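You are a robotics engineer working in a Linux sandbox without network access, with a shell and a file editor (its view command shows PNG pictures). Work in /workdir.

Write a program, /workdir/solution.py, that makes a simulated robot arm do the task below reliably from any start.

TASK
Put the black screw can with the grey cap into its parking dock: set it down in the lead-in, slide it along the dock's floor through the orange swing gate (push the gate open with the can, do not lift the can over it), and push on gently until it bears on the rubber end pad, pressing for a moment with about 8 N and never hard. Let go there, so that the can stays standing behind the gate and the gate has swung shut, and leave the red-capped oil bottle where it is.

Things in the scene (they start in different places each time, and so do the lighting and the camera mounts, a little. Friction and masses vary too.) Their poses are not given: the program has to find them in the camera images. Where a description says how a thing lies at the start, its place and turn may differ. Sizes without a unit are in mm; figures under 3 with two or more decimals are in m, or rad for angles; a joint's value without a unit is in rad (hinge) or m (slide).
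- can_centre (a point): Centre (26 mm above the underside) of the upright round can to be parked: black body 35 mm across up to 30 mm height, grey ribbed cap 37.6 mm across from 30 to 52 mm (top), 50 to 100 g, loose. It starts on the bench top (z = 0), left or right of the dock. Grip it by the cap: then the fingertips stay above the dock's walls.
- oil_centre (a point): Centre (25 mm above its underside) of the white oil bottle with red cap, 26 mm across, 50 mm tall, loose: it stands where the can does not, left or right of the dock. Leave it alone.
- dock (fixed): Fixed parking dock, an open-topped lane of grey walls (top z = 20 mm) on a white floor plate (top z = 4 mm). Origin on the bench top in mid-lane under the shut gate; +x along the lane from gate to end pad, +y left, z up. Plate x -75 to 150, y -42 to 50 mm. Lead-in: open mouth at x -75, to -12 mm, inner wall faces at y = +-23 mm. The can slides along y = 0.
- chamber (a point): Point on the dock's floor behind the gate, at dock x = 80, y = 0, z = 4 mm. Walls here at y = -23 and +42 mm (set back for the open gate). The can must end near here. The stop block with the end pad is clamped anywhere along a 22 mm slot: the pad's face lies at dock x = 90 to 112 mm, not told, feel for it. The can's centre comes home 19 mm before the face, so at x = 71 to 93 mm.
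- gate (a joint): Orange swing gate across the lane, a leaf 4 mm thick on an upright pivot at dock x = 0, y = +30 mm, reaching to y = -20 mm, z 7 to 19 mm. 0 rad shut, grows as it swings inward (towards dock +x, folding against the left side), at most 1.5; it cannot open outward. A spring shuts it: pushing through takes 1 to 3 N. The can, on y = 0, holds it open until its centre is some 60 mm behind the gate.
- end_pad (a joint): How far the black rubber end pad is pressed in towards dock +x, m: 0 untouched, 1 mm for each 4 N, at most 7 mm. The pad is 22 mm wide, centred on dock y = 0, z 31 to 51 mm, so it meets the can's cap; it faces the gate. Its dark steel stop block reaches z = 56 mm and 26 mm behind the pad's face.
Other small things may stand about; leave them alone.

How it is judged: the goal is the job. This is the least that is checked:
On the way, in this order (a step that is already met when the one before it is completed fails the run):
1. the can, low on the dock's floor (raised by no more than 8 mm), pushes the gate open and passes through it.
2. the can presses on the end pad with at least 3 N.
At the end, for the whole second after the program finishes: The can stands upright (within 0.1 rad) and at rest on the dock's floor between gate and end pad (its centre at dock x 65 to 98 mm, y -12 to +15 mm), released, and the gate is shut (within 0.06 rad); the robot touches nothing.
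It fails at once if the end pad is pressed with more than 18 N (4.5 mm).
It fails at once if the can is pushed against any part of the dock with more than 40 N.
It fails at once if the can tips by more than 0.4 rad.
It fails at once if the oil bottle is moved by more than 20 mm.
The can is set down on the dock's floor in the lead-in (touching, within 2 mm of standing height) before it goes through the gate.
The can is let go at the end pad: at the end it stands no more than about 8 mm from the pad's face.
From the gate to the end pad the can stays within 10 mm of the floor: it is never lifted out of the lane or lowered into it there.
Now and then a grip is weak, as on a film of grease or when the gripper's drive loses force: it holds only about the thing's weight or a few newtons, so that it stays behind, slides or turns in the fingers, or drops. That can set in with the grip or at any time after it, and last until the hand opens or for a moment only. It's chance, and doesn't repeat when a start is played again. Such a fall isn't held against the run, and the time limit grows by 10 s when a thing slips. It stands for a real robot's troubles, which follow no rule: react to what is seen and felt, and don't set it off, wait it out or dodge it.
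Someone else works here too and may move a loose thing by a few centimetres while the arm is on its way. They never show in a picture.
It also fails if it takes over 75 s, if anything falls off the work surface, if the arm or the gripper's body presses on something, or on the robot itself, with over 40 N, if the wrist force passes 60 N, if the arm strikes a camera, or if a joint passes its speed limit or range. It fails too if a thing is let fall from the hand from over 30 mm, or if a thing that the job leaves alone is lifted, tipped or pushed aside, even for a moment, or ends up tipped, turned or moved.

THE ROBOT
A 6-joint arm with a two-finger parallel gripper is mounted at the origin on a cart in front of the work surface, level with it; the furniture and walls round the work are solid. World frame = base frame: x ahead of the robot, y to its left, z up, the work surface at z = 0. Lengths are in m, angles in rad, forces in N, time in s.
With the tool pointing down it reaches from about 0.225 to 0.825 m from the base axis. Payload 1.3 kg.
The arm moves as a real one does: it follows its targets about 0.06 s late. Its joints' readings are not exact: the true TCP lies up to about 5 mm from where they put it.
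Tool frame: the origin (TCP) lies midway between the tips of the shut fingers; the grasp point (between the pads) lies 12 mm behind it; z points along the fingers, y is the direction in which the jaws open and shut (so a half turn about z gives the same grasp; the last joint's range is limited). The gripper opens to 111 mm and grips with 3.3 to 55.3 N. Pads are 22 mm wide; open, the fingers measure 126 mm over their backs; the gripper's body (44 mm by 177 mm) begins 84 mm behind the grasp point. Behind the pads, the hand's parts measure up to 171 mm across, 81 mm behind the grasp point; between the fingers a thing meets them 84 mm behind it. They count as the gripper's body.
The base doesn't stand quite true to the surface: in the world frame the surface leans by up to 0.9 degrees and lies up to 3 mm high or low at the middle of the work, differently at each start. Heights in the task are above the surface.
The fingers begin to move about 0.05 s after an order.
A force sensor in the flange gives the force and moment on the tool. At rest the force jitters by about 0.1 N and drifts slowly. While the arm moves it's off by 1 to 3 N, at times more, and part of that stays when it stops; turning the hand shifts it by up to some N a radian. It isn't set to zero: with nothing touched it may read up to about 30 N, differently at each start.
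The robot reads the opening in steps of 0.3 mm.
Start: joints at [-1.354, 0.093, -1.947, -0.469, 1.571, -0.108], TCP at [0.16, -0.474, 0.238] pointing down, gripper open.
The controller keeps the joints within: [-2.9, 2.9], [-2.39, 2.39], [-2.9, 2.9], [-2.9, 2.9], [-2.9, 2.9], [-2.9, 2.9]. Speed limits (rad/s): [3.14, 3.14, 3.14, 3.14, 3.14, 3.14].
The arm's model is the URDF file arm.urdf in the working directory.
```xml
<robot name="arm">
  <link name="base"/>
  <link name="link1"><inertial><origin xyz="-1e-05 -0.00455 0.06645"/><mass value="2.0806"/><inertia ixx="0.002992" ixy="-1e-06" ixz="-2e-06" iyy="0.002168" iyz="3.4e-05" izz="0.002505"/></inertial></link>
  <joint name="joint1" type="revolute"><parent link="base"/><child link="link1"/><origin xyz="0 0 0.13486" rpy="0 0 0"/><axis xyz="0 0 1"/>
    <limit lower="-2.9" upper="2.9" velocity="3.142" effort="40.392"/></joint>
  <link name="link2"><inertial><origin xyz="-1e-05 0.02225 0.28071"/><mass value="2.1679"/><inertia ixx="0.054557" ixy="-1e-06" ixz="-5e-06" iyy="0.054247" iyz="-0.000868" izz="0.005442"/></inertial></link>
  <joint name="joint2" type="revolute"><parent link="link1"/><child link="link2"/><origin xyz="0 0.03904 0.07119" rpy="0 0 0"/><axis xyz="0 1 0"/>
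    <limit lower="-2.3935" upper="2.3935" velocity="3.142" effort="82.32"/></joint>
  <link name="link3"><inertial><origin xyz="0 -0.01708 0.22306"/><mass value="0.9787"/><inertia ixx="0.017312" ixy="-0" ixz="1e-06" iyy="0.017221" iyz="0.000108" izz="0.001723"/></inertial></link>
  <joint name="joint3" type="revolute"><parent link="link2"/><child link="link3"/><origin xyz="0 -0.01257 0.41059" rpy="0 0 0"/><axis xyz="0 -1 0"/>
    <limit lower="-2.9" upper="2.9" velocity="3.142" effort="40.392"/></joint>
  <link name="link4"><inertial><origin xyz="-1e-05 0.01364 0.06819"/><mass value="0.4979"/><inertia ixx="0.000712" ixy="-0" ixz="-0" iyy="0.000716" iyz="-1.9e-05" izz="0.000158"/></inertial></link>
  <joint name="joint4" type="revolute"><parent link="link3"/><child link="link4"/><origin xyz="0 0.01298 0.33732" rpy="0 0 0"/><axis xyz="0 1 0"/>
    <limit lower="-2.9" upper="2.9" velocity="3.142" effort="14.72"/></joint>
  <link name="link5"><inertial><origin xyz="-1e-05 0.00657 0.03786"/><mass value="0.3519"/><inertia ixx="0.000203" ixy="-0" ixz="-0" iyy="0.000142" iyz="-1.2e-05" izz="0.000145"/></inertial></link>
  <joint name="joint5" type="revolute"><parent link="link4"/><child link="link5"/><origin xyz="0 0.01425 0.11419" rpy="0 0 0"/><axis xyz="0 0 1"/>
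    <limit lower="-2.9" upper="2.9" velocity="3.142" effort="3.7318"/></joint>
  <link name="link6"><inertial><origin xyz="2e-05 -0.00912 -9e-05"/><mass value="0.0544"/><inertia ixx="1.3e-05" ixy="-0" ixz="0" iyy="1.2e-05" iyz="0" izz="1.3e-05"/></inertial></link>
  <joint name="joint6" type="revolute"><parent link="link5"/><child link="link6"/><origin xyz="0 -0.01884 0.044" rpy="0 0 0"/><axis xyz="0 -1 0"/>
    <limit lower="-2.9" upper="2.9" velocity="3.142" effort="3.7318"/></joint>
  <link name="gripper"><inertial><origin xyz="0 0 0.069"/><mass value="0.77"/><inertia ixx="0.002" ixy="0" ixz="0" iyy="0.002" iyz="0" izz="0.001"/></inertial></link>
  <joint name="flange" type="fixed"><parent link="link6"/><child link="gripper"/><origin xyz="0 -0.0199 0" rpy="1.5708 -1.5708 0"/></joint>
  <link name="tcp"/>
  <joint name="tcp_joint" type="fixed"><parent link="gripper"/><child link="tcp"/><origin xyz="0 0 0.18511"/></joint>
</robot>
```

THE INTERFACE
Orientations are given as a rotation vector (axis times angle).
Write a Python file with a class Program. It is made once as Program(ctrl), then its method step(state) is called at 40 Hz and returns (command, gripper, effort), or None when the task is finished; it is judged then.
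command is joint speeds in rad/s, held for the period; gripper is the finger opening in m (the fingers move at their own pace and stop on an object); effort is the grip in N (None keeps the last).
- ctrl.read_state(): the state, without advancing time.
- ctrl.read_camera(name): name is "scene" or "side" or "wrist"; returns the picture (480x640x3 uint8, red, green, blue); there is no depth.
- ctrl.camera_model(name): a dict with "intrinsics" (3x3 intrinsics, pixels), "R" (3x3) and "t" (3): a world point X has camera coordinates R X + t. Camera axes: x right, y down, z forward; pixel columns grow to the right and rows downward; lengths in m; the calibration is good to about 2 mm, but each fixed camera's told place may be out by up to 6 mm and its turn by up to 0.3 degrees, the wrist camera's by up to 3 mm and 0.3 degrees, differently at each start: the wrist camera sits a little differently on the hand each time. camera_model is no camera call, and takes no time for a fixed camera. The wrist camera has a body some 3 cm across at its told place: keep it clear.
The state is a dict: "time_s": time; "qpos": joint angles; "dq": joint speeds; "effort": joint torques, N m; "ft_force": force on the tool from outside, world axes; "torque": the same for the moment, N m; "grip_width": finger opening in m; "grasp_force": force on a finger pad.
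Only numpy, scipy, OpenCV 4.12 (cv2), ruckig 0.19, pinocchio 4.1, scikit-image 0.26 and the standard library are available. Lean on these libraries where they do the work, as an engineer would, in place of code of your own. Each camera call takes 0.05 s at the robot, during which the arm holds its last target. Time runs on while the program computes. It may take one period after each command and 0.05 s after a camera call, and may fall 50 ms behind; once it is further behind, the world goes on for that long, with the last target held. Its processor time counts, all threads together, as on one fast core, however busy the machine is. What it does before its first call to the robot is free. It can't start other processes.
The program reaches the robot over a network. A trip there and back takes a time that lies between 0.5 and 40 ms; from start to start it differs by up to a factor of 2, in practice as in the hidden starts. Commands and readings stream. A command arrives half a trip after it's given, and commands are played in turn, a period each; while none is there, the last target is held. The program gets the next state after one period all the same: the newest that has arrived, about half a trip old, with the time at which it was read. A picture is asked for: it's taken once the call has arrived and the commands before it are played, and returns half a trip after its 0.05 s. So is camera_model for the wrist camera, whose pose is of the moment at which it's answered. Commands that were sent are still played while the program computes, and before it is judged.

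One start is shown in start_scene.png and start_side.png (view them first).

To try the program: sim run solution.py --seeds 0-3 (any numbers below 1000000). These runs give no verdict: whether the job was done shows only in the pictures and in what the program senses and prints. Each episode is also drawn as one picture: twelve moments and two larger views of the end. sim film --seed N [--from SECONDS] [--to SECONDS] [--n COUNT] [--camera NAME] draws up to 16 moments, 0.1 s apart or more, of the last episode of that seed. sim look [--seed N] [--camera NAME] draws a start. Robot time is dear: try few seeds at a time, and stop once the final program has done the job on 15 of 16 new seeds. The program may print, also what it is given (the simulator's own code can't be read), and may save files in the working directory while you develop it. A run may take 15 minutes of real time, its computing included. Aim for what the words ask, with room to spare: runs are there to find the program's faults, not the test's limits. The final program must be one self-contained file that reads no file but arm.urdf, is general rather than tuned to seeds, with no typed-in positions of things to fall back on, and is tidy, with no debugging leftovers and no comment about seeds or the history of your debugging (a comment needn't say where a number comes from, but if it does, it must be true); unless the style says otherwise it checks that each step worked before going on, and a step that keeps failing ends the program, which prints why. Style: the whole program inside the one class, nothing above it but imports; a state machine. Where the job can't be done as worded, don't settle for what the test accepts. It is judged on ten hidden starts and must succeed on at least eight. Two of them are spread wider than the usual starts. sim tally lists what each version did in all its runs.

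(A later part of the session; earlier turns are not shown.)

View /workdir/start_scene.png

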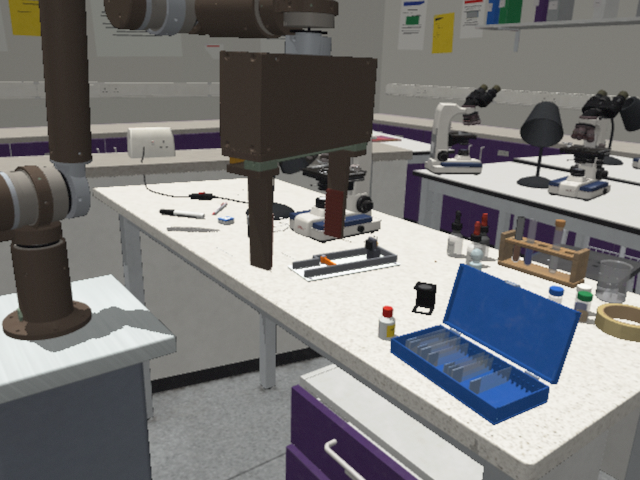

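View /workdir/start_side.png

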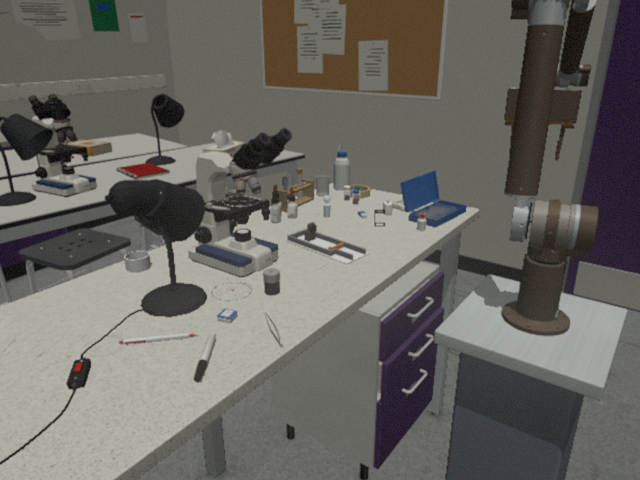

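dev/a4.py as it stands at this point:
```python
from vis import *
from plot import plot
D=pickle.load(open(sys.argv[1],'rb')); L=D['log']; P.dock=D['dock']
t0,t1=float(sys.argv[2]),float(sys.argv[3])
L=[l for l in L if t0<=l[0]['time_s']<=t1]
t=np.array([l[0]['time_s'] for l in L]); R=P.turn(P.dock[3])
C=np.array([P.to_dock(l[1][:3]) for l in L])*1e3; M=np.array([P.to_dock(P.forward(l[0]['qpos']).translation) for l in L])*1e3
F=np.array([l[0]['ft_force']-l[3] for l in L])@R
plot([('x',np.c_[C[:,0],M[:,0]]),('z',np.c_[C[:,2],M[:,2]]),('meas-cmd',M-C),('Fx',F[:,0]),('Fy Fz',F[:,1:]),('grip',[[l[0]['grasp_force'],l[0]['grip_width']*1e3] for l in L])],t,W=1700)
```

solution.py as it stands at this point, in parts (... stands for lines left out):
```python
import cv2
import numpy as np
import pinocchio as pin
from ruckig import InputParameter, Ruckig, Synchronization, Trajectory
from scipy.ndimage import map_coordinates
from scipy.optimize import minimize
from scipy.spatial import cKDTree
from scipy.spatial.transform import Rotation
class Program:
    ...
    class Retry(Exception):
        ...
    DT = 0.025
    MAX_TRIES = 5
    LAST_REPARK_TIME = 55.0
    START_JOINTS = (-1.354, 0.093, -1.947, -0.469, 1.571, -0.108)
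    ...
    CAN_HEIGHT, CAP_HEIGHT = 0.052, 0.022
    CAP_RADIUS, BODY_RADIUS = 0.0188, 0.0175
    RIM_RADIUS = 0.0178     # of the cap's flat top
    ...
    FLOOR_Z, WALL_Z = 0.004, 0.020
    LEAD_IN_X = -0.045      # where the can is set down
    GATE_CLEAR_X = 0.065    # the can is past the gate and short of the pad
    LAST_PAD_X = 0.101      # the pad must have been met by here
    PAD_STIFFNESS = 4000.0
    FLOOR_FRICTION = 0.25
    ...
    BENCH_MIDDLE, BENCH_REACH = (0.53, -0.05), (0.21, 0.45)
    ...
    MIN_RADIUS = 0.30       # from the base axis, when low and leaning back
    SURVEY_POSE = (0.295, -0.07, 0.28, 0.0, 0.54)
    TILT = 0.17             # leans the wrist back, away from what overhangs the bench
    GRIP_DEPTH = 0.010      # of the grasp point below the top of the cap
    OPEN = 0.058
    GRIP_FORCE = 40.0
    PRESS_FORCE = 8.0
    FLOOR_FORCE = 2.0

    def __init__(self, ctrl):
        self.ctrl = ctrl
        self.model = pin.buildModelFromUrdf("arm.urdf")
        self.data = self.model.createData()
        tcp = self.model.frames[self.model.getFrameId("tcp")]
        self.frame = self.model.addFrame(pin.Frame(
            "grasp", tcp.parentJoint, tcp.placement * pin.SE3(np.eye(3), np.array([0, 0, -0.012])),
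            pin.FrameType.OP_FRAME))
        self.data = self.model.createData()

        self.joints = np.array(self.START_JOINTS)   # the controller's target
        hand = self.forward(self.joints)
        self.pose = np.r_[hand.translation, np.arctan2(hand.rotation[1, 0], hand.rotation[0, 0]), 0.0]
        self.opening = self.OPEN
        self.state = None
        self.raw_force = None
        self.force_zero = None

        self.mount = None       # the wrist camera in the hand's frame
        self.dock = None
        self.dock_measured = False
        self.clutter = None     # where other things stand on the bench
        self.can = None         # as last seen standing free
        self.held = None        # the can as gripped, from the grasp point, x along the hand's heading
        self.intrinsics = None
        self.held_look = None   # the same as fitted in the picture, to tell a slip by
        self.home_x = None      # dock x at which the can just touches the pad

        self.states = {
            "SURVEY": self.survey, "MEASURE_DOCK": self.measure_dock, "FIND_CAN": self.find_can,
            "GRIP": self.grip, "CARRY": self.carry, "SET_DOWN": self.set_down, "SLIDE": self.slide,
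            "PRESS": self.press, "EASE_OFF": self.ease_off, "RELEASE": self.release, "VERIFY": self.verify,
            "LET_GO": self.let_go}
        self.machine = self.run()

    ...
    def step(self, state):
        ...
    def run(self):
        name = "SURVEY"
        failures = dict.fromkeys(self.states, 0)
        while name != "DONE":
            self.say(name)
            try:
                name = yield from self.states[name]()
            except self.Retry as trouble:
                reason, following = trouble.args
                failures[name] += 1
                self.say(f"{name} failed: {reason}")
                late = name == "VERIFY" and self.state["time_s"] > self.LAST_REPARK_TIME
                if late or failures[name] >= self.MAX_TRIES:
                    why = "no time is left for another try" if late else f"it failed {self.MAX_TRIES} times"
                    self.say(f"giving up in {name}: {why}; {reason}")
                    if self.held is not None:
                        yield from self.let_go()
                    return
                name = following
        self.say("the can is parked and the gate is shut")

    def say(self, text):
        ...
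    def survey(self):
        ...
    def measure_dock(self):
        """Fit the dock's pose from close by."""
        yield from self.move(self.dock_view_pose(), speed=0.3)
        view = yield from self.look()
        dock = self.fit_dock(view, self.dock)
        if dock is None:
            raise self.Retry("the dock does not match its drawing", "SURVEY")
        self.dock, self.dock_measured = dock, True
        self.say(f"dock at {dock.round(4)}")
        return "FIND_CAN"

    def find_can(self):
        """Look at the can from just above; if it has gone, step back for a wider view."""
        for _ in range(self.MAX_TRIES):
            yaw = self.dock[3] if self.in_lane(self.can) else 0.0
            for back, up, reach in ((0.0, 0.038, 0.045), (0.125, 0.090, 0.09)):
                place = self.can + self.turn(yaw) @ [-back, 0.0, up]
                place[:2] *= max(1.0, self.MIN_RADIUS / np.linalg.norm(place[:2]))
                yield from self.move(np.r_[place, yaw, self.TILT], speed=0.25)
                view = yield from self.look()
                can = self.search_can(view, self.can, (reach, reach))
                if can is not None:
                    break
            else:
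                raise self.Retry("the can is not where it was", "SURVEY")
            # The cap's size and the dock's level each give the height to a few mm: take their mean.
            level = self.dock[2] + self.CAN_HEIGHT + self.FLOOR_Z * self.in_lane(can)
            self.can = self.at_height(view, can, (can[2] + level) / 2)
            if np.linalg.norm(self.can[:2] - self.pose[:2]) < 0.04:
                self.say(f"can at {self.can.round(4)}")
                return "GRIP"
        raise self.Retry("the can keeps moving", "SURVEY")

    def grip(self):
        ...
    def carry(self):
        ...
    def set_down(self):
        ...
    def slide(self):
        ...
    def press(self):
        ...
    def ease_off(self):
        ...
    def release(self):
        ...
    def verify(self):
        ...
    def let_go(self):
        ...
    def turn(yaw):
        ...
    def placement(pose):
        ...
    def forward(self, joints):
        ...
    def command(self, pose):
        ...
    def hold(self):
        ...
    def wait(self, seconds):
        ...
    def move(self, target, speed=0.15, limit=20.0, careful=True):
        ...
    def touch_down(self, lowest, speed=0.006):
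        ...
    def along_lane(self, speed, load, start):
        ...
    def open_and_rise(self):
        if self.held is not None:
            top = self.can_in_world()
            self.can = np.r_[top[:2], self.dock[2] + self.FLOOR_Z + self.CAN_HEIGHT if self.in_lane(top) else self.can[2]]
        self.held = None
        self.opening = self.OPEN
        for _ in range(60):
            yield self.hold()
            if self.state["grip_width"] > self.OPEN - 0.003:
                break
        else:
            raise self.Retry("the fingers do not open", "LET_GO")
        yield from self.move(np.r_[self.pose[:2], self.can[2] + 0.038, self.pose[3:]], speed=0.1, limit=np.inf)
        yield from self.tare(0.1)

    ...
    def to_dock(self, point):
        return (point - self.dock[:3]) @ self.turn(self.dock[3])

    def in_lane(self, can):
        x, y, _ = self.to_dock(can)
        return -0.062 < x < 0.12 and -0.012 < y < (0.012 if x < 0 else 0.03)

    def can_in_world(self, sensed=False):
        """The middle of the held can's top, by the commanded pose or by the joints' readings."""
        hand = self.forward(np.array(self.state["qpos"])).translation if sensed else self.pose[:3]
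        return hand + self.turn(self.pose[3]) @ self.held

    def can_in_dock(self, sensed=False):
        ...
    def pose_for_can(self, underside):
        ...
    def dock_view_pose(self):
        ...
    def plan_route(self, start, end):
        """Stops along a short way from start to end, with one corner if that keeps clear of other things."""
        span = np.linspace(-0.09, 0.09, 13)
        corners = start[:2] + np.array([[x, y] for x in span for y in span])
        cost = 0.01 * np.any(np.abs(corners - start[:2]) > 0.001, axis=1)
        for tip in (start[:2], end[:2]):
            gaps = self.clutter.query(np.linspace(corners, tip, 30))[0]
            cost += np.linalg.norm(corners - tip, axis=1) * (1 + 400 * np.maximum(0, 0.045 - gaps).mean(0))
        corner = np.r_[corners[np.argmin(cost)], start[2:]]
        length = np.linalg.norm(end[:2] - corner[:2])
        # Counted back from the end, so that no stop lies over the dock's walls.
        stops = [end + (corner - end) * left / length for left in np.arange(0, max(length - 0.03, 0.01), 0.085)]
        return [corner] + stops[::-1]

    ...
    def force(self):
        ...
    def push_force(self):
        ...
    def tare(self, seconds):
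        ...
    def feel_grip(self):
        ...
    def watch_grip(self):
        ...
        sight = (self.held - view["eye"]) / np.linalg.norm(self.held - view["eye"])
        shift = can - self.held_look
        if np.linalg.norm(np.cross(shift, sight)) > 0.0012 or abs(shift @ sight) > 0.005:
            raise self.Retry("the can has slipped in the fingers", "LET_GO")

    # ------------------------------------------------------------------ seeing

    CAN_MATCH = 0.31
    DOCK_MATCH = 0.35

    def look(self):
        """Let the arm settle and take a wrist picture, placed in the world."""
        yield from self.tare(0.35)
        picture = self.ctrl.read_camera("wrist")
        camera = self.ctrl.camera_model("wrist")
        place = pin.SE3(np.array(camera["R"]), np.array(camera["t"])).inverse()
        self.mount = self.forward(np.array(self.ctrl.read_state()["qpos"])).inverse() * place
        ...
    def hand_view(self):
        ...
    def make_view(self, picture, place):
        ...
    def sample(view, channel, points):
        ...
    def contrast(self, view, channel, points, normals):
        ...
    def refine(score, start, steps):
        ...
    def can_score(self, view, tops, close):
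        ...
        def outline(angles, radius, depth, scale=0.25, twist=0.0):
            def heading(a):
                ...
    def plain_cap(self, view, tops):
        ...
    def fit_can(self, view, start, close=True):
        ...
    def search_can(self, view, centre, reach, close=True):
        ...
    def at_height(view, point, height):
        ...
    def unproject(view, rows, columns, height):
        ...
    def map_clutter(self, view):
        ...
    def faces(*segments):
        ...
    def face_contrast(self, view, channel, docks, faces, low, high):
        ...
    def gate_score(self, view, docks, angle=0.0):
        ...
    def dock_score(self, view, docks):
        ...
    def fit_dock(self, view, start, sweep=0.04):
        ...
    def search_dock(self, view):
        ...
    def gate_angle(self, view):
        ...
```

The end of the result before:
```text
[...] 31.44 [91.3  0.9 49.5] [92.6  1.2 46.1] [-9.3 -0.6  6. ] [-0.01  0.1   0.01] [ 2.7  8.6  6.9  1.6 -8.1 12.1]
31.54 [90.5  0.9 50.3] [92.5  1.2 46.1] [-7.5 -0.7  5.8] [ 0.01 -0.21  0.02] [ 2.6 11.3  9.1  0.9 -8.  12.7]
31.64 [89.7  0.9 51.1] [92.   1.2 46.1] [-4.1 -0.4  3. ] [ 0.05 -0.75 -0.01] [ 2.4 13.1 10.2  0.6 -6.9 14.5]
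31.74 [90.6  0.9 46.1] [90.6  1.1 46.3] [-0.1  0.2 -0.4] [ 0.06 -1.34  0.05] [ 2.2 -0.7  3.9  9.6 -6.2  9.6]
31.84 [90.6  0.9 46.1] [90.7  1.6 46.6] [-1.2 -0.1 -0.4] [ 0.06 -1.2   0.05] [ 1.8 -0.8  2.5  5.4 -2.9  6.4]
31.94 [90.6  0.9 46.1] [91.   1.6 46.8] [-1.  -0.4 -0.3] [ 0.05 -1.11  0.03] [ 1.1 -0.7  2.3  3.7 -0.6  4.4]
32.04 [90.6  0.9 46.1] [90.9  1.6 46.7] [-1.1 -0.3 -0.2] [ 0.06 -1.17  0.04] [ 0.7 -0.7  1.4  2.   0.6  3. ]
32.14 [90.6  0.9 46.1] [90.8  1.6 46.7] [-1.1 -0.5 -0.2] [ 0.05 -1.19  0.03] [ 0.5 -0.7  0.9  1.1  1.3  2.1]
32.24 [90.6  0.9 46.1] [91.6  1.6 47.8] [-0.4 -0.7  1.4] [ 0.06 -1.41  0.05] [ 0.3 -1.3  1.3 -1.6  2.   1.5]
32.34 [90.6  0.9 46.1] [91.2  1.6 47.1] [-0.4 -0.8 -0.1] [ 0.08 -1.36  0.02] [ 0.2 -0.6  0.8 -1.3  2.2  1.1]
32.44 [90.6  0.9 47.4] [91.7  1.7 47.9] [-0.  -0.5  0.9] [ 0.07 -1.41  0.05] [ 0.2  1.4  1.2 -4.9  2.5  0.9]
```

```bash
cd /workdir; python dev/a4.py data/r_458853.pkl 14 33; ls -t pics | head -5; cp pics/$(ls -t pics | grep _34.png | head -1) m2.png
```

View /workdir/m.png

View /workdir/m2.png

```text
film_30_34.png
film_30_33.png
film_30_32.png
film_30_11.png
part_0_11.png
```

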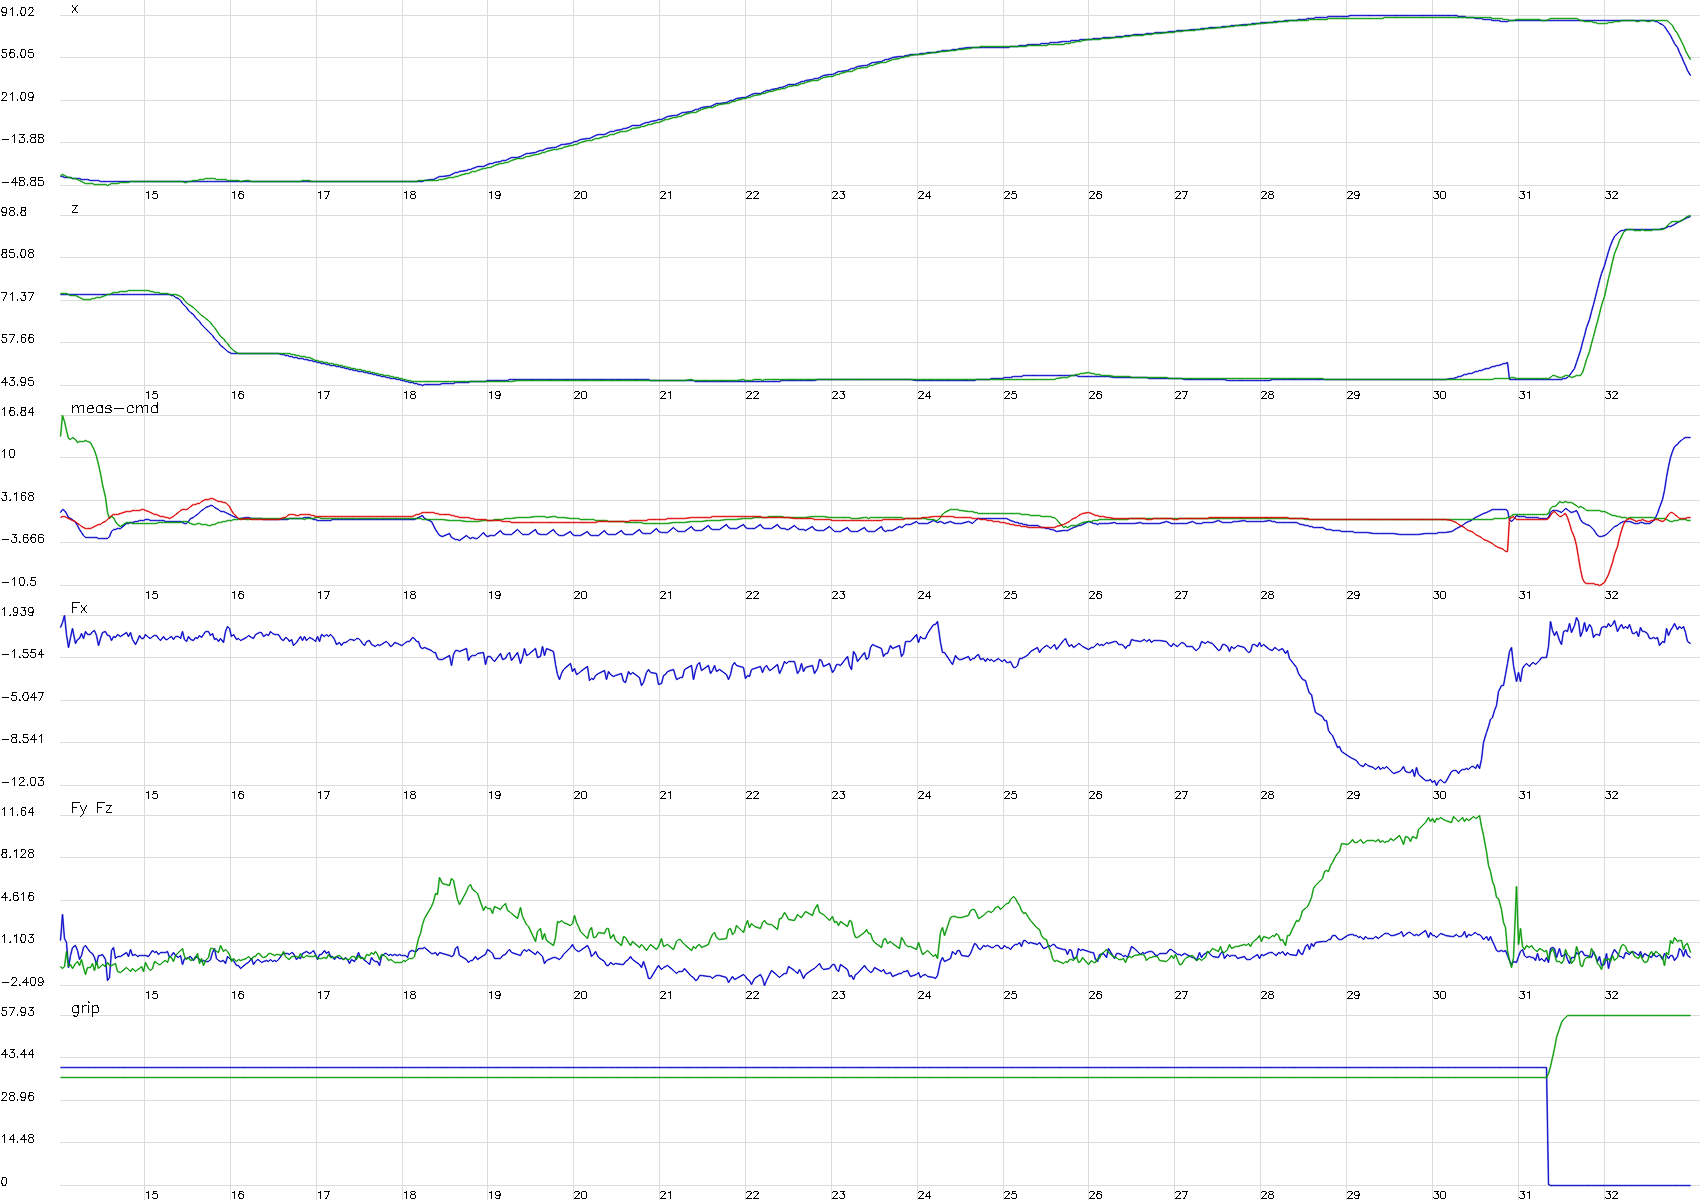

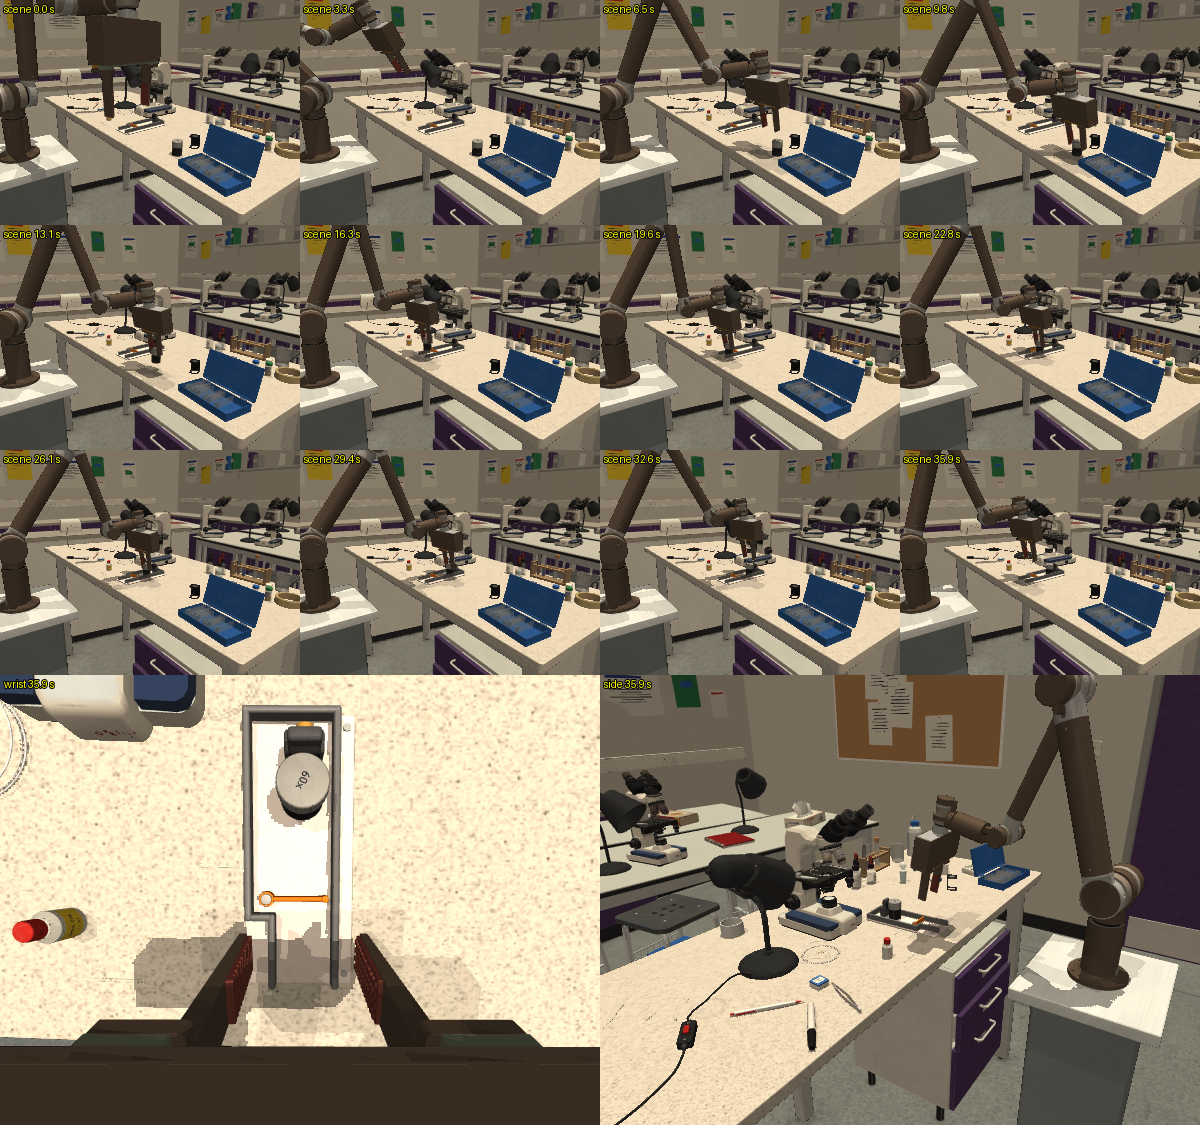

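```bash
cd /workdir; python - <<'E'
import re
s=open('solution.py').read()
def rep(a,b,n=1):
    global s
    assert s.count(a)>=1,a
    s=s.replace(a,b)
s=re.sub(r" *self\.trace = .*\n","",s)
rep("    CAN_MATCH = 0.31\n    DOCK_MATCH = 0.35\n\n","")
rep("    FLOOR_FORCE = 2.0\n","    FLOOR_FORCE = 2.0\n\n    # The least scores at which an outline counts as found.\n    CAN_MATCH, DOCK_MATCH = 0.31, 0.35\n")
rep('''        self.data = self.model.createData()
        tcp =''','''        tcp =''')
rep('self.say(f"dock at {dock.round(4)}")','self.say(f"dock at x = {dock[0]:.3f}, y = {dock[1]:.3f} m, turned by {dock[3]:.3f} rad")')
rep('self.say(f"can at {self.can.round(4)}")','self.say(f"can at x = {self.can[0]:.3f}, y = {self.can[1]:.3f} m")')
rep('''                        yield from self.let_go()
''','''                        with suppress(self.Retry):
                            yield from self.let_go()
''')
s="from contextlib import suppress\n\n"+s
rep('''        cost = 0.01 * np.any''','''        near_edge = self.BENCH_MIDDLE[0] - self.BENCH_REACH[0] + 0.05
        corners = corners[corners[:, 0] > min(near_edge, start[0] - 0.001)]
        cost = 0.01 * np.any''')
rep('''            self.can = np.r_[top[:2], self.dock[2] + self.FLOOR_Z + self.CAN_HEIGHT if self.in_lane(top) else self.can[2]]
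''','''            self.can = np.r_[top[:2], self.standing_height(top) if self.in_lane(top) else self.can[2]]
''')
rep('''            level = self.dock[2] + self.CAN_HEIGHT + self.FLOOR_Z * self.in_lane(can)
            self.can = self.at_height(view, can, (can[2] + level) / 2)
''','''            self.can = self.at_height(view, can, (can[2] + self.standing_height(can)) / 2)
''')
rep('''    def can_in_world(''','''    def standing_height(self, can):
        """The height of the top of a can that stands at a place, going by the dock's level."""
        return self.dock[2] + self.CAN_HEIGHT + self.FLOOR_Z * self.in_lane(can)

    def can_in_world(''')
open('solution.py','w').write(s)
E
awk 'length>120{print FILENAME": "FNR}' solution.py; cat solution.py
```

```text
from contextlib import suppress

import cv2
import numpy as np
import pinocchio as pin
from ruckig import InputParameter, Ruckig, Synchronization, Trajectory
from scipy.ndimage import map_coordinates
from scipy.optimize import minimize
from scipy.spatial import cKDTree
from scipy.spatial.transform import Rotation


class Program:
    """Parks the screw can in its dock.

    A state machine: each state is a generator that yields one joint speed command per
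    period and returns the name of the next state.

    A hand pose is [x, y, z, yaw, tilt] of the grasp point, a dock pose [x, y, z, yaw],
    the can's place the middle of its cap's top. Units are m, rad, N and s.
    """

    class Retry(Exception):
        """A step did not work. Arguments: the reason and the state to go on with."""

    DT = 0.025
    MAX_TRIES = 5
    LAST_REPARK_TIME = 55.0
    START_JOINTS = (-1.354, 0.093, -1.947, -0.469, 1.571, -0.108)

    # The can.
    CAN_HEIGHT, CAP_HEIGHT = 0.052, 0.022
    CAP_RADIUS, BODY_RADIUS = 0.0188, 0.0175
    RIM_RADIUS = 0.0178     # of the cap's flat top

    # The dock, in its own frame.
    FLOOR_Z, WALL_Z = 0.004, 0.020
    LEAD_IN_X = -0.045      # where the can is set down
    GATE_CLEAR_X = 0.065    # the can is past the gate and short of the pad
    LAST_PAD_X = 0.101      # the pad must have been met by here
    PAD_STIFFNESS = 4000.0
    FLOOR_FRICTION = 0.25

    # The part of the bench that is searched: its middle and its half sizes in x and y.
    BENCH_MIDDLE, BENCH_REACH = (0.53, -0.05), (0.21, 0.45)

    # The hand.
    MIN_RADIUS = 0.30       # from the base axis, when low and leaning back
    SURVEY_POSE = (0.295, -0.07, 0.28, 0.0, 0.54)
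    TILT = 0.17             # leans the wrist back, away from what overhangs the bench
    GRIP_DEPTH = 0.010      # of the grasp point below the top of the cap
    OPEN = 0.058
    GRIP_FORCE = 40.0
    PRESS_FORCE = 8.0
    FLOOR_FORCE = 2.0

    # The least scores at which an outline counts as found.
    CAN_MATCH, DOCK_MATCH = 0.31, 0.35

    def __init__(self, ctrl):
        self.ctrl = ctrl
        self.model = pin.buildModelFromUrdf("arm.urdf")
        tcp = self.model.frames[self.model.getFrameId("tcp")]
        self.frame = self.model.addFrame(pin.Frame(
            "grasp", tcp.parentJoint, tcp.placement * pin.SE3(np.eye(3), np.array([0, 0, -0.012])),
            pin.FrameType.OP_FRAME))
        self.data = self.model.createData()

        self.joints = np.array(self.START_JOINTS)   # the controller's target
        hand = self.forward(self.joints)
        self.pose = np.r_[hand.translation, np.arctan2(hand.rotation[1, 0], hand.rotation[0, 0]), 0.0]
        self.opening = self.OPEN
        self.state = None
        self.raw_force = None
        self.force_zero = None

        self.mount = None       # the wrist camera in the hand's frame
        self.dock = None
        self.dock_measured = False
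        self.clutter = None     # where other things stand on the bench
        self.can = None         # as last seen standing free
        self.held = None        # the can as gripped, from the grasp point, x along the hand's heading
        self.intrinsics = None
        self.held_look = None   # the same as fitted in the picture, to tell a slip by
        self.home_x = None      # dock x at which the can just touches the pad

        self.states = {
            "SURVEY": self.survey, "MEASURE_DOCK": self.measure_dock, "FIND_CAN": self.find_can,
            "GRIP": self.grip, "CARRY": self.carry, "SET_DOWN": self.set_down, "SLIDE": self.slide,
            "PRESS": self.press, "EASE_OFF": self.ease_off, "RELEASE": self.release, "VERIFY": self.verify,
            "LET_GO": self.let_go}
        self.machine = self.run()

    # ------------------------------------------------------------------ state machine

    def step(self, state):
        self.state = state
        force = np.array(state["ft_force"])
        if self.raw_force is None:
            self.raw_force = self.force_zero = force
        self.raw_force = 0.5 * (self.raw_force + force)
        speeds = next(self.machine, None)
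        return None if speeds is None else (speeds, self.opening, self.GRIP_FORCE)

    def run(self):
        name = "SURVEY"
        failures = dict.fromkeys(self.states, 0)
        while name != "DONE":
            self.say(name)
            try:
                name = yield from self.states[name]()
            except self.Retry as trouble:
                reason, following = trouble.args
                failures[name] += 1
                self.say(f"{name} failed: {reason}")
                late = name == "VERIFY" and self.state["time_s"] > self.LAST_REPARK_TIME
                if late or failures[name] >= self.MAX_TRIES:
                    why = "no time is left for another try" if late else f"it failed {self.MAX_TRIES} times"
                    self.say(f"giving up in {name}: {why}; {reason}")
                    if self.held is not None:
                        with suppress(self.Retry):
                            yield from self.let_go()
                    return
                name = following
        self.say("the can is parked and the gate is shut")

    def say(self, text):
        print(f"{self.state['time_s']:5.1f} s  {text}")

    # ------------------------------------------------------------------ states

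    def survey(self):
        """Find the dock and the can in one picture of the whole bench."""
        yield from self.move(np.array(self.SURVEY_POSE), speed=0.35, limit=30.0)
        view = yield from self.look()
        if not self.dock_measured:
            self.dock = self.search_dock(view)
            if self.dock is None:
                raise self.Retry("the dock is not in sight", "SURVEY")
        middle = np.r_[self.BENCH_MIDDLE, self.dock[2] + self.CAN_HEIGHT]
        self.can = self.search_can(view, middle, self.BENCH_REACH, close=False)
        if self.can is None:
            raise self.Retry("no upright can is in sight", "SURVEY")
        self.clutter = self.map_clutter(view)
        return "FIND_CAN" if self.dock_measured else "MEASURE_DOCK"

    def measure_dock(self):
        """Fit the dock's pose from close by."""
        yield from self.move(self.dock_view_pose(), speed=0.3)
        view = yield from self.look()
        dock = self.fit_dock(view, self.dock)
        if dock is None:
            raise self.Retry("the dock does not match its drawing", "SURVEY")
        self.dock, self.dock_measured = dock, True
        self.say(f"dock at x = {dock[0]:.3f}, y = {dock[1]:.3f} m, turned by {dock[3]:.3f} rad")
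        return "FIND_CAN"

    def find_can(self):
        """Look at the can from just above; if it has gone, step back for a wider view."""
        for _ in range(self.MAX_TRIES):
            yaw = self.dock[3] if self.in_lane(self.can) else 0.0
            for back, up, reach in ((0.0, 0.038, 0.045), (0.125, 0.090, 0.09)):
                place = self.can + self.turn(yaw) @ [-back, 0.0, up]
                place[:2] *= max(1.0, self.MIN_RADIUS / np.linalg.norm(place[:2]))
                yield from self.move(np.r_[place, yaw, self.TILT], speed=0.25)
                view = yield from self.look()
                can = self.search_can(view, self.can, (reach, reach))
                if can is not None:
                    break
            else:
                raise self.Retry("the can is not where it was", "SURVEY")
            # The cap's size and the dock's level each give the height to a few mm: take their mean.
            self.can = self.at_height(view, can, (can[2] + self.standing_height(can)) / 2)
            if np.linalg.norm(self.can[:2] - self.pose[:2]) < 0.04:
                self.say(f"can at x = {self.can[0]:.3f}, y = {self.can[1]:.3f} m")
                return "GRIP"
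        raise self.Retry("the can keeps moving", "SURVEY")

    def grip(self):
        """Go down round the cap, check that it is between the fingers, and close them."""
        yield from self.move(np.r_[self.can + [0, 0, 0.027], self.pose[3:]])
        yield from self.tare(0.3)
        yield from self.move(np.r_[self.can - [0, 0, self.GRIP_DEPTH], self.pose[3:]], speed=0.05, limit=7.0)
        view = yield from self.look()
        can = self.search_can(view, self.can, (0.012, 0.012))
        if can is None or np.linalg.norm(can[:2] - self.can[:2]) > 0.008:
            raise self.Retry("the can is not between the fingers", "FIND_CAN")
        self.can = self.at_height(view, can, self.can[2])
        if np.linalg.norm(self.can[:2] - self.pose[:2]) > 0.0015:
            yield from self.move(np.r_[self.can[:2], self.pose[2:]])
            yield from self.tare(0.2)

        self.opening = 0.0
        for _ in range(40):
            yield self.hold()
            if self.state["grasp_force"] > 0.8 * self.GRIP_FORCE:
                break
        yield from self.wait(0.2)
        self.held = np.array([0.0, 0.0, self.GRIP_DEPTH])
        self.feel_grip()
        view = self.hand_view()
        self.held_look = self.search_can(view, self.held, (0.008, 0.008))
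        if self.held_look is None:
            raise self.Retry("the can is not seen in the hand", "LET_GO")
        self.held = self.at_height(view, self.held_look, self.GRIP_DEPTH)
        return "SLIDE" if self.in_lane(self.can) else "CARRY"

    def carry(self):
        """Lift the can just clear of the walls and take it over the lead-in, watching the grip."""
        yield from self.move(self.pose + [0, 0, 0.008, 0, 0], speed=0.05)
        self.watch_grip()
        end = self.pose_for_can([self.LEAD_IN_X, 0.0, self.WALL_Z + 0.011])
        yield from self.move(np.r_[self.pose[:2], max(end[2], self.pose[2]), self.pose[3:]], speed=0.1)
        self.watch_grip()
        for stop in self.plan_route(self.pose, end):
            yield from self.move(stop, speed=0.15)
            self.watch_grip()
        return "SET_DOWN"

    def set_down(self):
        """Lower the can into the lead-in until the floor is felt."""
        standing = self.pose_for_can([self.LEAD_IN_X, 0.0, self.FLOOR_Z])
        yield from self.tare(0.4)
        yield from self.move(standing + [0, 0, 0.008, 0, 0], speed=0.03, limit=7.0)
        self.watch_grip()
        yield from self.tare(0.3)
        if not (yield from self.touch_down(standing[2] - 0.012)):
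            raise self.Retry("the dock's floor was not felt", "LET_GO")
        self.say(f"floor felt {1e3 * (self.pose[2] - standing[2]):+.1f} mm from where it was seen")
        self.watch_grip()
        return "SLIDE"

    def slide(self):
        """Slide the can along the floor and through the gate, looking at the grip every few mm."""
        start = self.can_in_dock(sensed=True)
        for tick in range(1, 400):
            x = self.can_in_dock()[0]
            if x >= self.GATE_CLEAR_X:
                return "PRESS"
            if np.linalg.norm(self.force()[:2]) > 12.0:
                break
            yield self.along_lane(0.025 if x < self.GATE_CLEAR_X - 0.008 else 0.012, self.FLOOR_FORCE, start)
            if tick % 6 == 0:
                self.watch_grip()
        raise self.Retry("the can is stuck in the lane", "LET_GO")

    def press(self):
        """Feel for the end pad and press on it for a moment."""
        start = self.can_in_dock(sensed=True)
        load = 0.5 * self.FLOOR_FORCE
        readings = []
        for _ in range(16):
            yield self.along_lane(0.0, load, start)
            readings.append(self.push_force())
        zero = np.mean(readings[8:])

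        pressed = []
        for tick in range(1, 500):
            push = self.push_force() - zero
            if abs(push - self.PRESS_FORCE) < 0.7:
                pressed.append(push)
            if len(pressed) == 30 or self.can_in_dock(sensed=True)[0] > self.LAST_PAD_X:
                break
            # Pressing bends the arm down onto the floor; the height is kept meanwhile.
            yield self.along_lane(np.clip(0.0018 * (self.PRESS_FORCE - push), -0.01, 0.008),
                                  load if push < 1.5 else None, start)
            if tick % 10 == 0:
                self.watch_grip()
        if len(pressed) < 30:
            raise self.Retry("the end pad did not bear the push", "LET_GO")
        deepest = self.can_in_dock(sensed=True)[0]
        self.say(f"pressed with {np.mean(pressed):.1f} N at dock x = {1e3 * deepest:.1f} mm")
        self.home_x = deepest - self.PRESS_FORCE / self.PAD_STIFFNESS
        self.force_zero = self.force_zero - zero * self.turn(self.dock[3])[:, 0]
        return "EASE_OFF"

    def ease_off(self):
        """Take the load off the pad and the floor: let go under load, the pad would throw the can back."""
        lane = self.turn(self.dock[3])
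        floor = self.can_in_dock(sensed=True)[2]
        for _ in range(120):
            x, _, z = self.can_in_dock(sensed=True)
            force = self.force() @ lane
            back = -force[0] > 1.0 and x > self.home_x
            up = force[2] > 1.5 and z < floor + 0.0005
            if not (back or up):
                break
            self.feel_grip()
            yield self.command(self.pose + np.r_[lane @ [-0.008 * back, 0, 0.008 * up], 0, 0] * self.DT)
        else:
            raise self.Retry("the push did not ease off", "LET_GO")
        # Friction in the joints has let the target run ahead: bring it back to where the hand is.
        yield self.command(self.pose + np.r_[lane @ ([x, 0.0, floor] - self.can_in_dock()), 0, 0])
        return "RELEASE"

    def release(self):
        """Open the fingers and leave upwards."""
        yield from self.wait(0.35)
        yield from self.open_and_rise()
        return "VERIFY"

    def verify(self):
        """Check that the can stands at the pad and that the gate is shut."""
        yield from self.move(self.dock_view_pose())
        view = yield from self.look()
        can = self.search_can(view, self.can, (0.05, 0.05))
        if can is None:
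            raise self.Retry("the can is not seen in the dock", "VERIFY")
        self.can = self.at_height(view, can, self.can[2])
        x, y, _ = self.to_dock(self.can)
        angle = self.gate_angle(view)
        self.say(f"can at dock x = {1e3 * x:.1f}, y = {1e3 * y:.1f} mm, "
                 f"{1e3 * (self.home_x - x):.1f} mm from the pad; gate at {angle:.2f} rad")
        if self.home_x - x > 0.005 or abs(y) > 0.009:
            raise self.Retry("the can does not stand at the pad", "FIND_CAN")
        if abs(angle) > 0.06:
            yield from self.wait(1.0)
            raise self.Retry("the gate is not shut", "VERIFY")
        return "DONE"

    def let_go(self):
        """After trouble with the can in hand: stand it somewhere safe and open for a new grip."""
        if self.held is not None and self.state["grip_width"] > 1.5 * self.CAP_RADIUS:
            x, y, z = self.can_in_dock()
            ground = None
            if self.in_lane(self.can_in_world()) and z < self.FLOOR_Z + 0.005:
< truncated lines 327-451 >
....state["qpos"])).translation if sensed else self.pose[:3]
        return hand + self.turn(self.pose[3]) @ self.held

    def can_in_dock(self, sensed=False):
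        """The middle of the held can's underside, in the dock's frame."""
        return self.to_dock(self.can_in_world(sensed) - [0, 0, self.CAN_HEIGHT])

    def pose_for_can(self, underside):
        """The hand pose that brings the held can's underside to a point of the dock's frame."""
        offset = np.array(underside) + [0, 0, self.CAN_HEIGHT] - self.held
        return np.r_[self.dock[:3] + self.turn(self.dock[3]) @ offset, self.dock[3], self.TILT]

    def dock_view_pose(self):
        return np.r_[self.dock[:3] + self.turn(self.dock[3]) @ [-0.025, 0.0, 0.105], self.dock[3], self.TILT]

    def plan_route(self, start, end):
        """Stops along a short way from start to end, with one corner if that keeps clear of other things."""
        span = np.linspace(-0.09, 0.09, 13)
        corners = start[:2] + np.array([[x, y] for x in span for y in span])
        near_edge = self.BENCH_MIDDLE[0] - self.BENCH_REACH[0] + 0.05
        corners = corners[corners[:, 0] > min(near_edge, start[0] - 0.001)]
        cost = 0.01 * np.any(np.abs(corners - start[:2]) > 0.001, axis=1)
        for tip in (start[:2], end[:2]):
            gaps = self.clutter.query(np.linspace(corners, tip, 30))[0]
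            cost += np.linalg.norm(corners - tip, axis=1) * (1 + 400 * np.maximum(0, 0.045 - gaps).mean(0))
        corner = np.r_[corners[np.argmin(cost)], start[2:]]
        length = np.linalg.norm(end[:2] - corner[:2])
        # Counted back from the end, so that no stop lies over the dock's walls.
        stops = [end + (corner - end) * left / length for left in np.arange(0, max(length - 0.03, 0.01), 0.085)]
        return [corner] + stops[::-1]

    # ------------------------------------------------------------------ feeling

    def force(self):
        return self.raw_force - self.force_zero

    def push_force(self):
        """The push along the lane, less what the floor's friction takes."""
        force = self.force()
        return -force @ self.turn(self.dock[3])[:, 0] - self.FLOOR_FRICTION * np.clip(force[2], 0.0, 10.0)

    def tare(self, seconds):
        yield from self.wait(seconds)
        readings = []
        for _ in range(5):
            yield self.hold()
            readings.append(self.state["ft_force"])
        self.force_zero = np.mean(readings, axis=0)

    def feel_grip(self):
        if abs(self.state["grip_width"] - 2 * self.CAP_RADIUS) > 0.004:
            raise self.Retry("the cap is not between the fingers", "LET_GO")
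        if self.state["grasp_force"] < 0.4 * self.GRIP_FORCE:
            raise self.Retry("the grip is weak", "LET_GO")

    def watch_grip(self):
        """Check in a picture that the can sits in the hand as it was gripped."""
        self.feel_grip()
        view = self.hand_view()
        can = self.fit_can(view, self.held_look)
        if can is None:
            raise self.Retry("the can is not seen in the hand", "LET_GO")
        sight = (self.held - view["eye"]) / np.linalg.norm(self.held - view["eye"])
        shift = can - self.held_look
        if np.linalg.norm(np.cross(shift, sight)) > 0.0012 or abs(shift @ sight) > 0.005:
            raise self.Retry("the can has slipped in the fingers", "LET_GO")

    # ------------------------------------------------------------------ seeing

    def look(self):
        """Let the arm settle and take a wrist picture, placed in the world."""
        yield from self.tare(0.35)
        picture = self.ctrl.read_camera("wrist")
        camera = self.ctrl.camera_model("wrist")
        place = pin.SE3(np.array(camera["R"]), np.array(camera["t"])).inverse()
        self.mount = self.forward(np.array(self.ctrl.read_state()["qpos"])).inverse() * place
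        self.intrinsics = np.array(camera["intrinsics"])
        return self.make_view(picture, place)

    def hand_view(self):
        """Take a wrist picture, placed relative to the grasp point."""
        return self.make_view(self.ctrl.read_camera("wrist"), self.placement([0, 0, 0, 0, self.TILT]) * self.mount)

    def make_view(self, picture, place):
        colour = cv2.GaussianBlur(picture.astype(np.float32), (0, 0), 0.8)
        white = np.percentile(colour[:270:6, ::6].reshape(-1, 3), 75, axis=0)
        red, green, blue = cv2.split(colour / white.astype(np.float32))
        grey = (red + green + blue) / 3
        return {"eye": place.translation.copy(), "matrix": self.intrinsics @ place.rotation.T,
                "grey": grey, "log": np.log(grey + 0.1),
                "orange": (np.minimum(red - blue, 4 * (green - blue))) / (red + 0.15),
                "tint": np.abs(red - blue) / (grey + 0.1)}

    @staticmethod
    def sample(view, channel, points):
        pixels = (points - view["eye"]) @ view["matrix"].T
        rows, columns = pixels[..., 1] / pixels[..., 2], pixels[..., 0] / pixels[..., 2]
        return map_coordinates(view[channel], [rows, columns], order=1, mode="nearest")

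    def contrast(self, view, channel, points, normals):
        """How much higher a channel is just outside an outline than just inside it."""
        reach = 1.3 * np.linalg.norm(points - view["eye"], axis=-1, keepdims=True) / self.intrinsics[0, 0]
        return (self.sample(view, channel, points + reach * normals)
                - self.sample(view, channel, points - reach * normals))

    @staticmethod
    def refine(score, start, steps):
        """Maximise a score from a start, varying only the parameters with a non-zero step."""
        axes = np.diag(steps)[np.flatnonzero(steps)]
        count = len(axes)
        best = minimize(lambda u: -score((start + u @ axes)[None])[0], np.zeros(count), method="Nelder-Mead",
                        options={"initial_simplex": np.vstack([np.zeros(count), np.eye(count)]),
                                 "xatol": 0.05, "fatol": 1e-3})
        return start + best.x @ axes, -best.fun

    def can_score(self, view, tops, close):
        """How well the picture shows the outlines of an upright can at each of the given places."""
        top = tops[:, None]
        toward = view["eye"] - top
        bearing = np.arctan2(toward[..., 1], toward[..., 0])
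        distance = np.maximum(np.linalg.norm(toward[..., :2], axis=-1), 1.1 * self.CAP_RADIUS)
        half = np.arccos(self.CAP_RADIUS / distance)    # half the angle of the side that is seen

        def outline(angles, radius, depth, scale=0.25, twist=0.0):
            def heading(a):
                return np.stack([np.cos(a), np.sin(a), 0 * a], axis=-1)
            points = top + radius * heading(angles) - np.multiply.outer(depth, [0, 0, 1])
            return np.tanh(self.contrast(view, "grey", points, heading(angles + twist)) / scale)

        front = bearing + half * np.linspace(-0.8, 0.8, 12)
        back = bearing + half + (2 * np.pi - 2 * half) * np.linspace(0, 1, 30)
        flanks = bearing + half * np.repeat([-1, 1], 6)
        circle = bearing + np.arange(40) * np.pi / 20
        rim = outline(back, self.RIM_RADIUS, 0.0)
        brow = -outline(front, self.RIM_RADIUS, 0.0)
        flank = outline(flanks, self.RIM_RADIUS, np.tile(np.linspace(0.006, 0.048, 6), 2))
        seam = -outline(front, self.CAP_RADIUS, self.CAP_HEIGHT)
        foot = outline(front, self.BODY_RADIUS, self.CAN_HEIGHT)
        pattern = np.abs(outline(circle[:, ::2], 0.012, 0.0))
        if close:   # little of the side shows, and shadows may turn the rim's contrast either way
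            across, along = (np.abs(outline(circle, self.RIM_RADIUS, 0.0, 0.1, twist)) for twist in (0, np.pi / 2))
            terms = ((0.25, np.abs(rim)), (0.1, brow), (0.05, flank), (0.05, seam), (0.1, foot),
                     (0.45, across - along), (-0.2, pattern))
        else:
            terms = ((0.25, rim), (0.25, brow), (0.15, flank), (0.15, seam), (0.2, foot), (-0.4, pattern))
        return sum(weight * part.mean(1) for weight, part in terms)

    def plain_cap(self, view, tops):
        """Whether the picture shows a plain grey disc at each of the given places."""
        angles = np.arange(12) * np.pi / 6
        ring = tops[:, None] + np.c_[np.cos(angles), np.sin(angles), 0 * angles] * np.tile([[0.014], [0.010]], (6, 1))
        grey = self.sample(view, "grey", ring)
        return ((grey.min(1) > np.maximum(0.15, 0.35 * grey.max(1))) & (np.median(grey, axis=1) < 0.92)
                & (self.sample(view, "tint", ring).max(1) < 0.35))

    def fit_can(self, view, start, close=True):
        """The can's place near a start, or None if there is no can."""
        top, quality = self.refine(lambda tops: self.can_score(view, tops, close), start,
                                   np.array([0.001, 0.001, 0.002 * close]))
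        return top if quality > self.CAN_MATCH and self.plain_cap(view, top[None])[0] else None

    def search_can(self, view, centre, reach, close=True):
        """The upright can within a reach (in x and y) of a place, or None."""
        pitch = 2.0 * (view["eye"][2] - centre[2]) / self.intrinsics[0, 0]
        x, y = np.meshgrid(*(np.arange(c - r, c + r, pitch) for c, r in zip(centre, reach)))
        tops = np.c_[x.ravel(), y.ravel(), np.full(x.size, centre[2])]
        tops = tops[self.sample(view, "grey", tops) < 0.92]
        tops = tops[self.plain_cap(view, tops)]
        scores = self.can_score(view, tops, close)
        for _ in range(3):
            if len(tops) == 0:
                break
            start = tops[np.argmax(scores)]
            top = self.fit_can(view, start, close)
            if top is not None and abs(top[2] - centre[2]) < 0.02:
                return top
            others = np.linalg.norm(tops - start, axis=1) > 0.01
            tops, scores = tops[others], scores[others]
        return None

    @staticmethod
    def at_height(view, point, height):
        """The point at a height on the same line of sight."""
        return view["eye"] + (point - view["eye"]) * (height - view["eye"][2]) / (point[2] - view["eye"][2])

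    @staticmethod
    def unproject(view, rows, columns, height):
        rays = np.c_[columns, rows, np.ones(len(rows))] @ np.linalg.inv(view["matrix"]).T
        return view["eye"] + rays * (height - view["eye"][2]) / rays[:, 2:]

    def map_clutter(self, view):
        """Dark or coloured things other than the can and the dock, placed at the carrying height."""
        rows, columns = np.nonzero(((view["grey"] < 0.35) | (view["tint"] > 0.5))[::2, ::2])
        points = self.unproject(view, 2 * rows, 2 * columns, 0.04)
        x, y, _ = self.to_dock(points).T
        keep = (x < -0.10) | (x > 0.16) | (np.abs(y) > 0.07)
        for depth in np.linspace(0, self.CAN_HEIGHT, 5):
            seen = self.unproject(view, 2 * rows, 2 * columns, self.can[2] - depth)
            keep &= np.linalg.norm(seen[:, :2] - self.can[:2], axis=1) > 1.3 * self.CAP_RADIUS
        return cKDTree(points[keep, :2])

    @staticmethod
    def faces(*segments):
        """Points along upright faces, with the normals to the right of each segment's direction (mm in, m out)."""
        points, normals = [], []
        for start, end in np.reshape(segments, (-1, 2, 2)):
            length = np.linalg.norm(end - start)
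            count = max(12, int(length / 4))
            points.append(np.linspace(start, end, count))
            normals.append(np.tile([end[1] - start[1], start[0] - end[0]] / length, (count, 1)))
        return np.pad(np.vstack(points) / 1e3, ((0, 0), (0, 1))), np.pad(np.vstack(normals), ((0, 0), (0, 1)))

    def face_contrast(self, view, channel, docks, faces, low, high):
        """Contrast across the outline of faces: their foot if they are turned to the camera, else their top."""
        turns = Rotation.from_euler("z", docks[:, 3:]).as_matrix().transpose(0, 2, 1)
        points, normals = docks[:, None, :3] + faces[0] @ turns, faces[1] @ turns
        points[..., 2] += np.where(((view["eye"] - points) * normals).sum(-1) > 0, low, high)
        return self.contrast(view, channel, points, normals)

    def gate_score(self, view, docks, angle=0.0):
        points, normals = self.faces((2, -14, 2, 22), (-2, 22, -2, -14))
        pivot, swing = np.array([0, 0.030, 0]), self.turn(angle).T
        leaf = ((points - pivot) @ swing + pivot, normals @ swing)
        return np.tanh(-self.face_contrast(view, "orange", docks, leaf, 0.007, 0.019) / 0.4).mean(1)

    def dock_score(self, view, docks):
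        walls = self.faces((-72, -28, 145, -28), (90, -23, -72, -23), (-72, 23, -15, 23), (-20, 28, -72, 28),
                           (-8, 42, 140, 42), (145, 47, -14, 47), (-17, 45, -17, 31), (149, -25, 149, 44))
        ends = self.faces((-3, 35.5, -5.5, 33), (5.5, 33, 3, 35.5), (2, 36, -2, 36), (-1.5, -20, 1.5, -20))
        wall = np.tanh(self.face_contrast(view, "log", docks, walls, self.FLOOR_Z, self.WALL_Z) / 0.4).mean(1)
        end = np.tanh(-self.face_contrast(view, "orange", docks, ends, 0.007, 0.019) / 0.4).mean(1)
        return 0.65 * wall + 0.2 * self.gate_score(view, docks) + 0.15 * end

    def fit_dock(self, view, start, sweep=0.04):
        span = np.arange(-0.006, 0.0061, 0.002)
        docks = start + np.array([[x, y, 0, yaw] for x in span for y in span
                                  for yaw in np.arange(-sweep, sweep + 0.001, 0.02)])
        dock = docks[np.argmax(self.dock_score(view, docks))]
        for _ in range(2):
            dock, quality = self.refine(lambda docks: self.dock_score(view, docks), dock,
                                        np.array([0.001, 0.001, 0.003, 0.01]))
        return dock if quality > self.DOCK_MATCH and abs(dock[2]) < 0.02 else None

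    def search_dock(self, view):
        """Try each orange patch of the gate's length as the gate; None if no dock fits round one."""
        orange = cv2.morphologyEx((view["orange"] > 0.25).astype(np.uint8), cv2.MORPH_CLOSE, np.ones((5, 5)))
        _, labels = cv2.connectedComponents(orange)
        for label in np.flatnonzero(np.bincount(labels.ravel()) > 30)[1:]:
            points = self.unproject(view, *np.nonzero(labels == label), 0.014)[:, :2]
            across, along = np.linalg.eigh(np.cov(points.T))[1].T
            if not (0.036 < np.ptp(points @ along) < 0.08 and np.ptp(points @ across) < 0.03):
                continue
            middle = points.mean(0)
            ahead = across * np.sign(across @ middle)
            origin = middle - 0.008 * np.array([-ahead[1], ahead[0]])
            dock = self.fit_dock(view, np.r_[origin, 0.0, np.arctan2(ahead[1], ahead[0])], sweep=0.14)
            if dock is not None:
                return dock
        return None

    def gate_angle(self, view):
        dock = self.fit_dock(view, self.dock)
        angles = np.arange(-0.1, 1.5, 0.01)
        docks = (self.dock if dock is None else dock)[None]
        return angles[np.argmax([self.gate_score(view, docks, angle)[0] for angle in angles])]
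```

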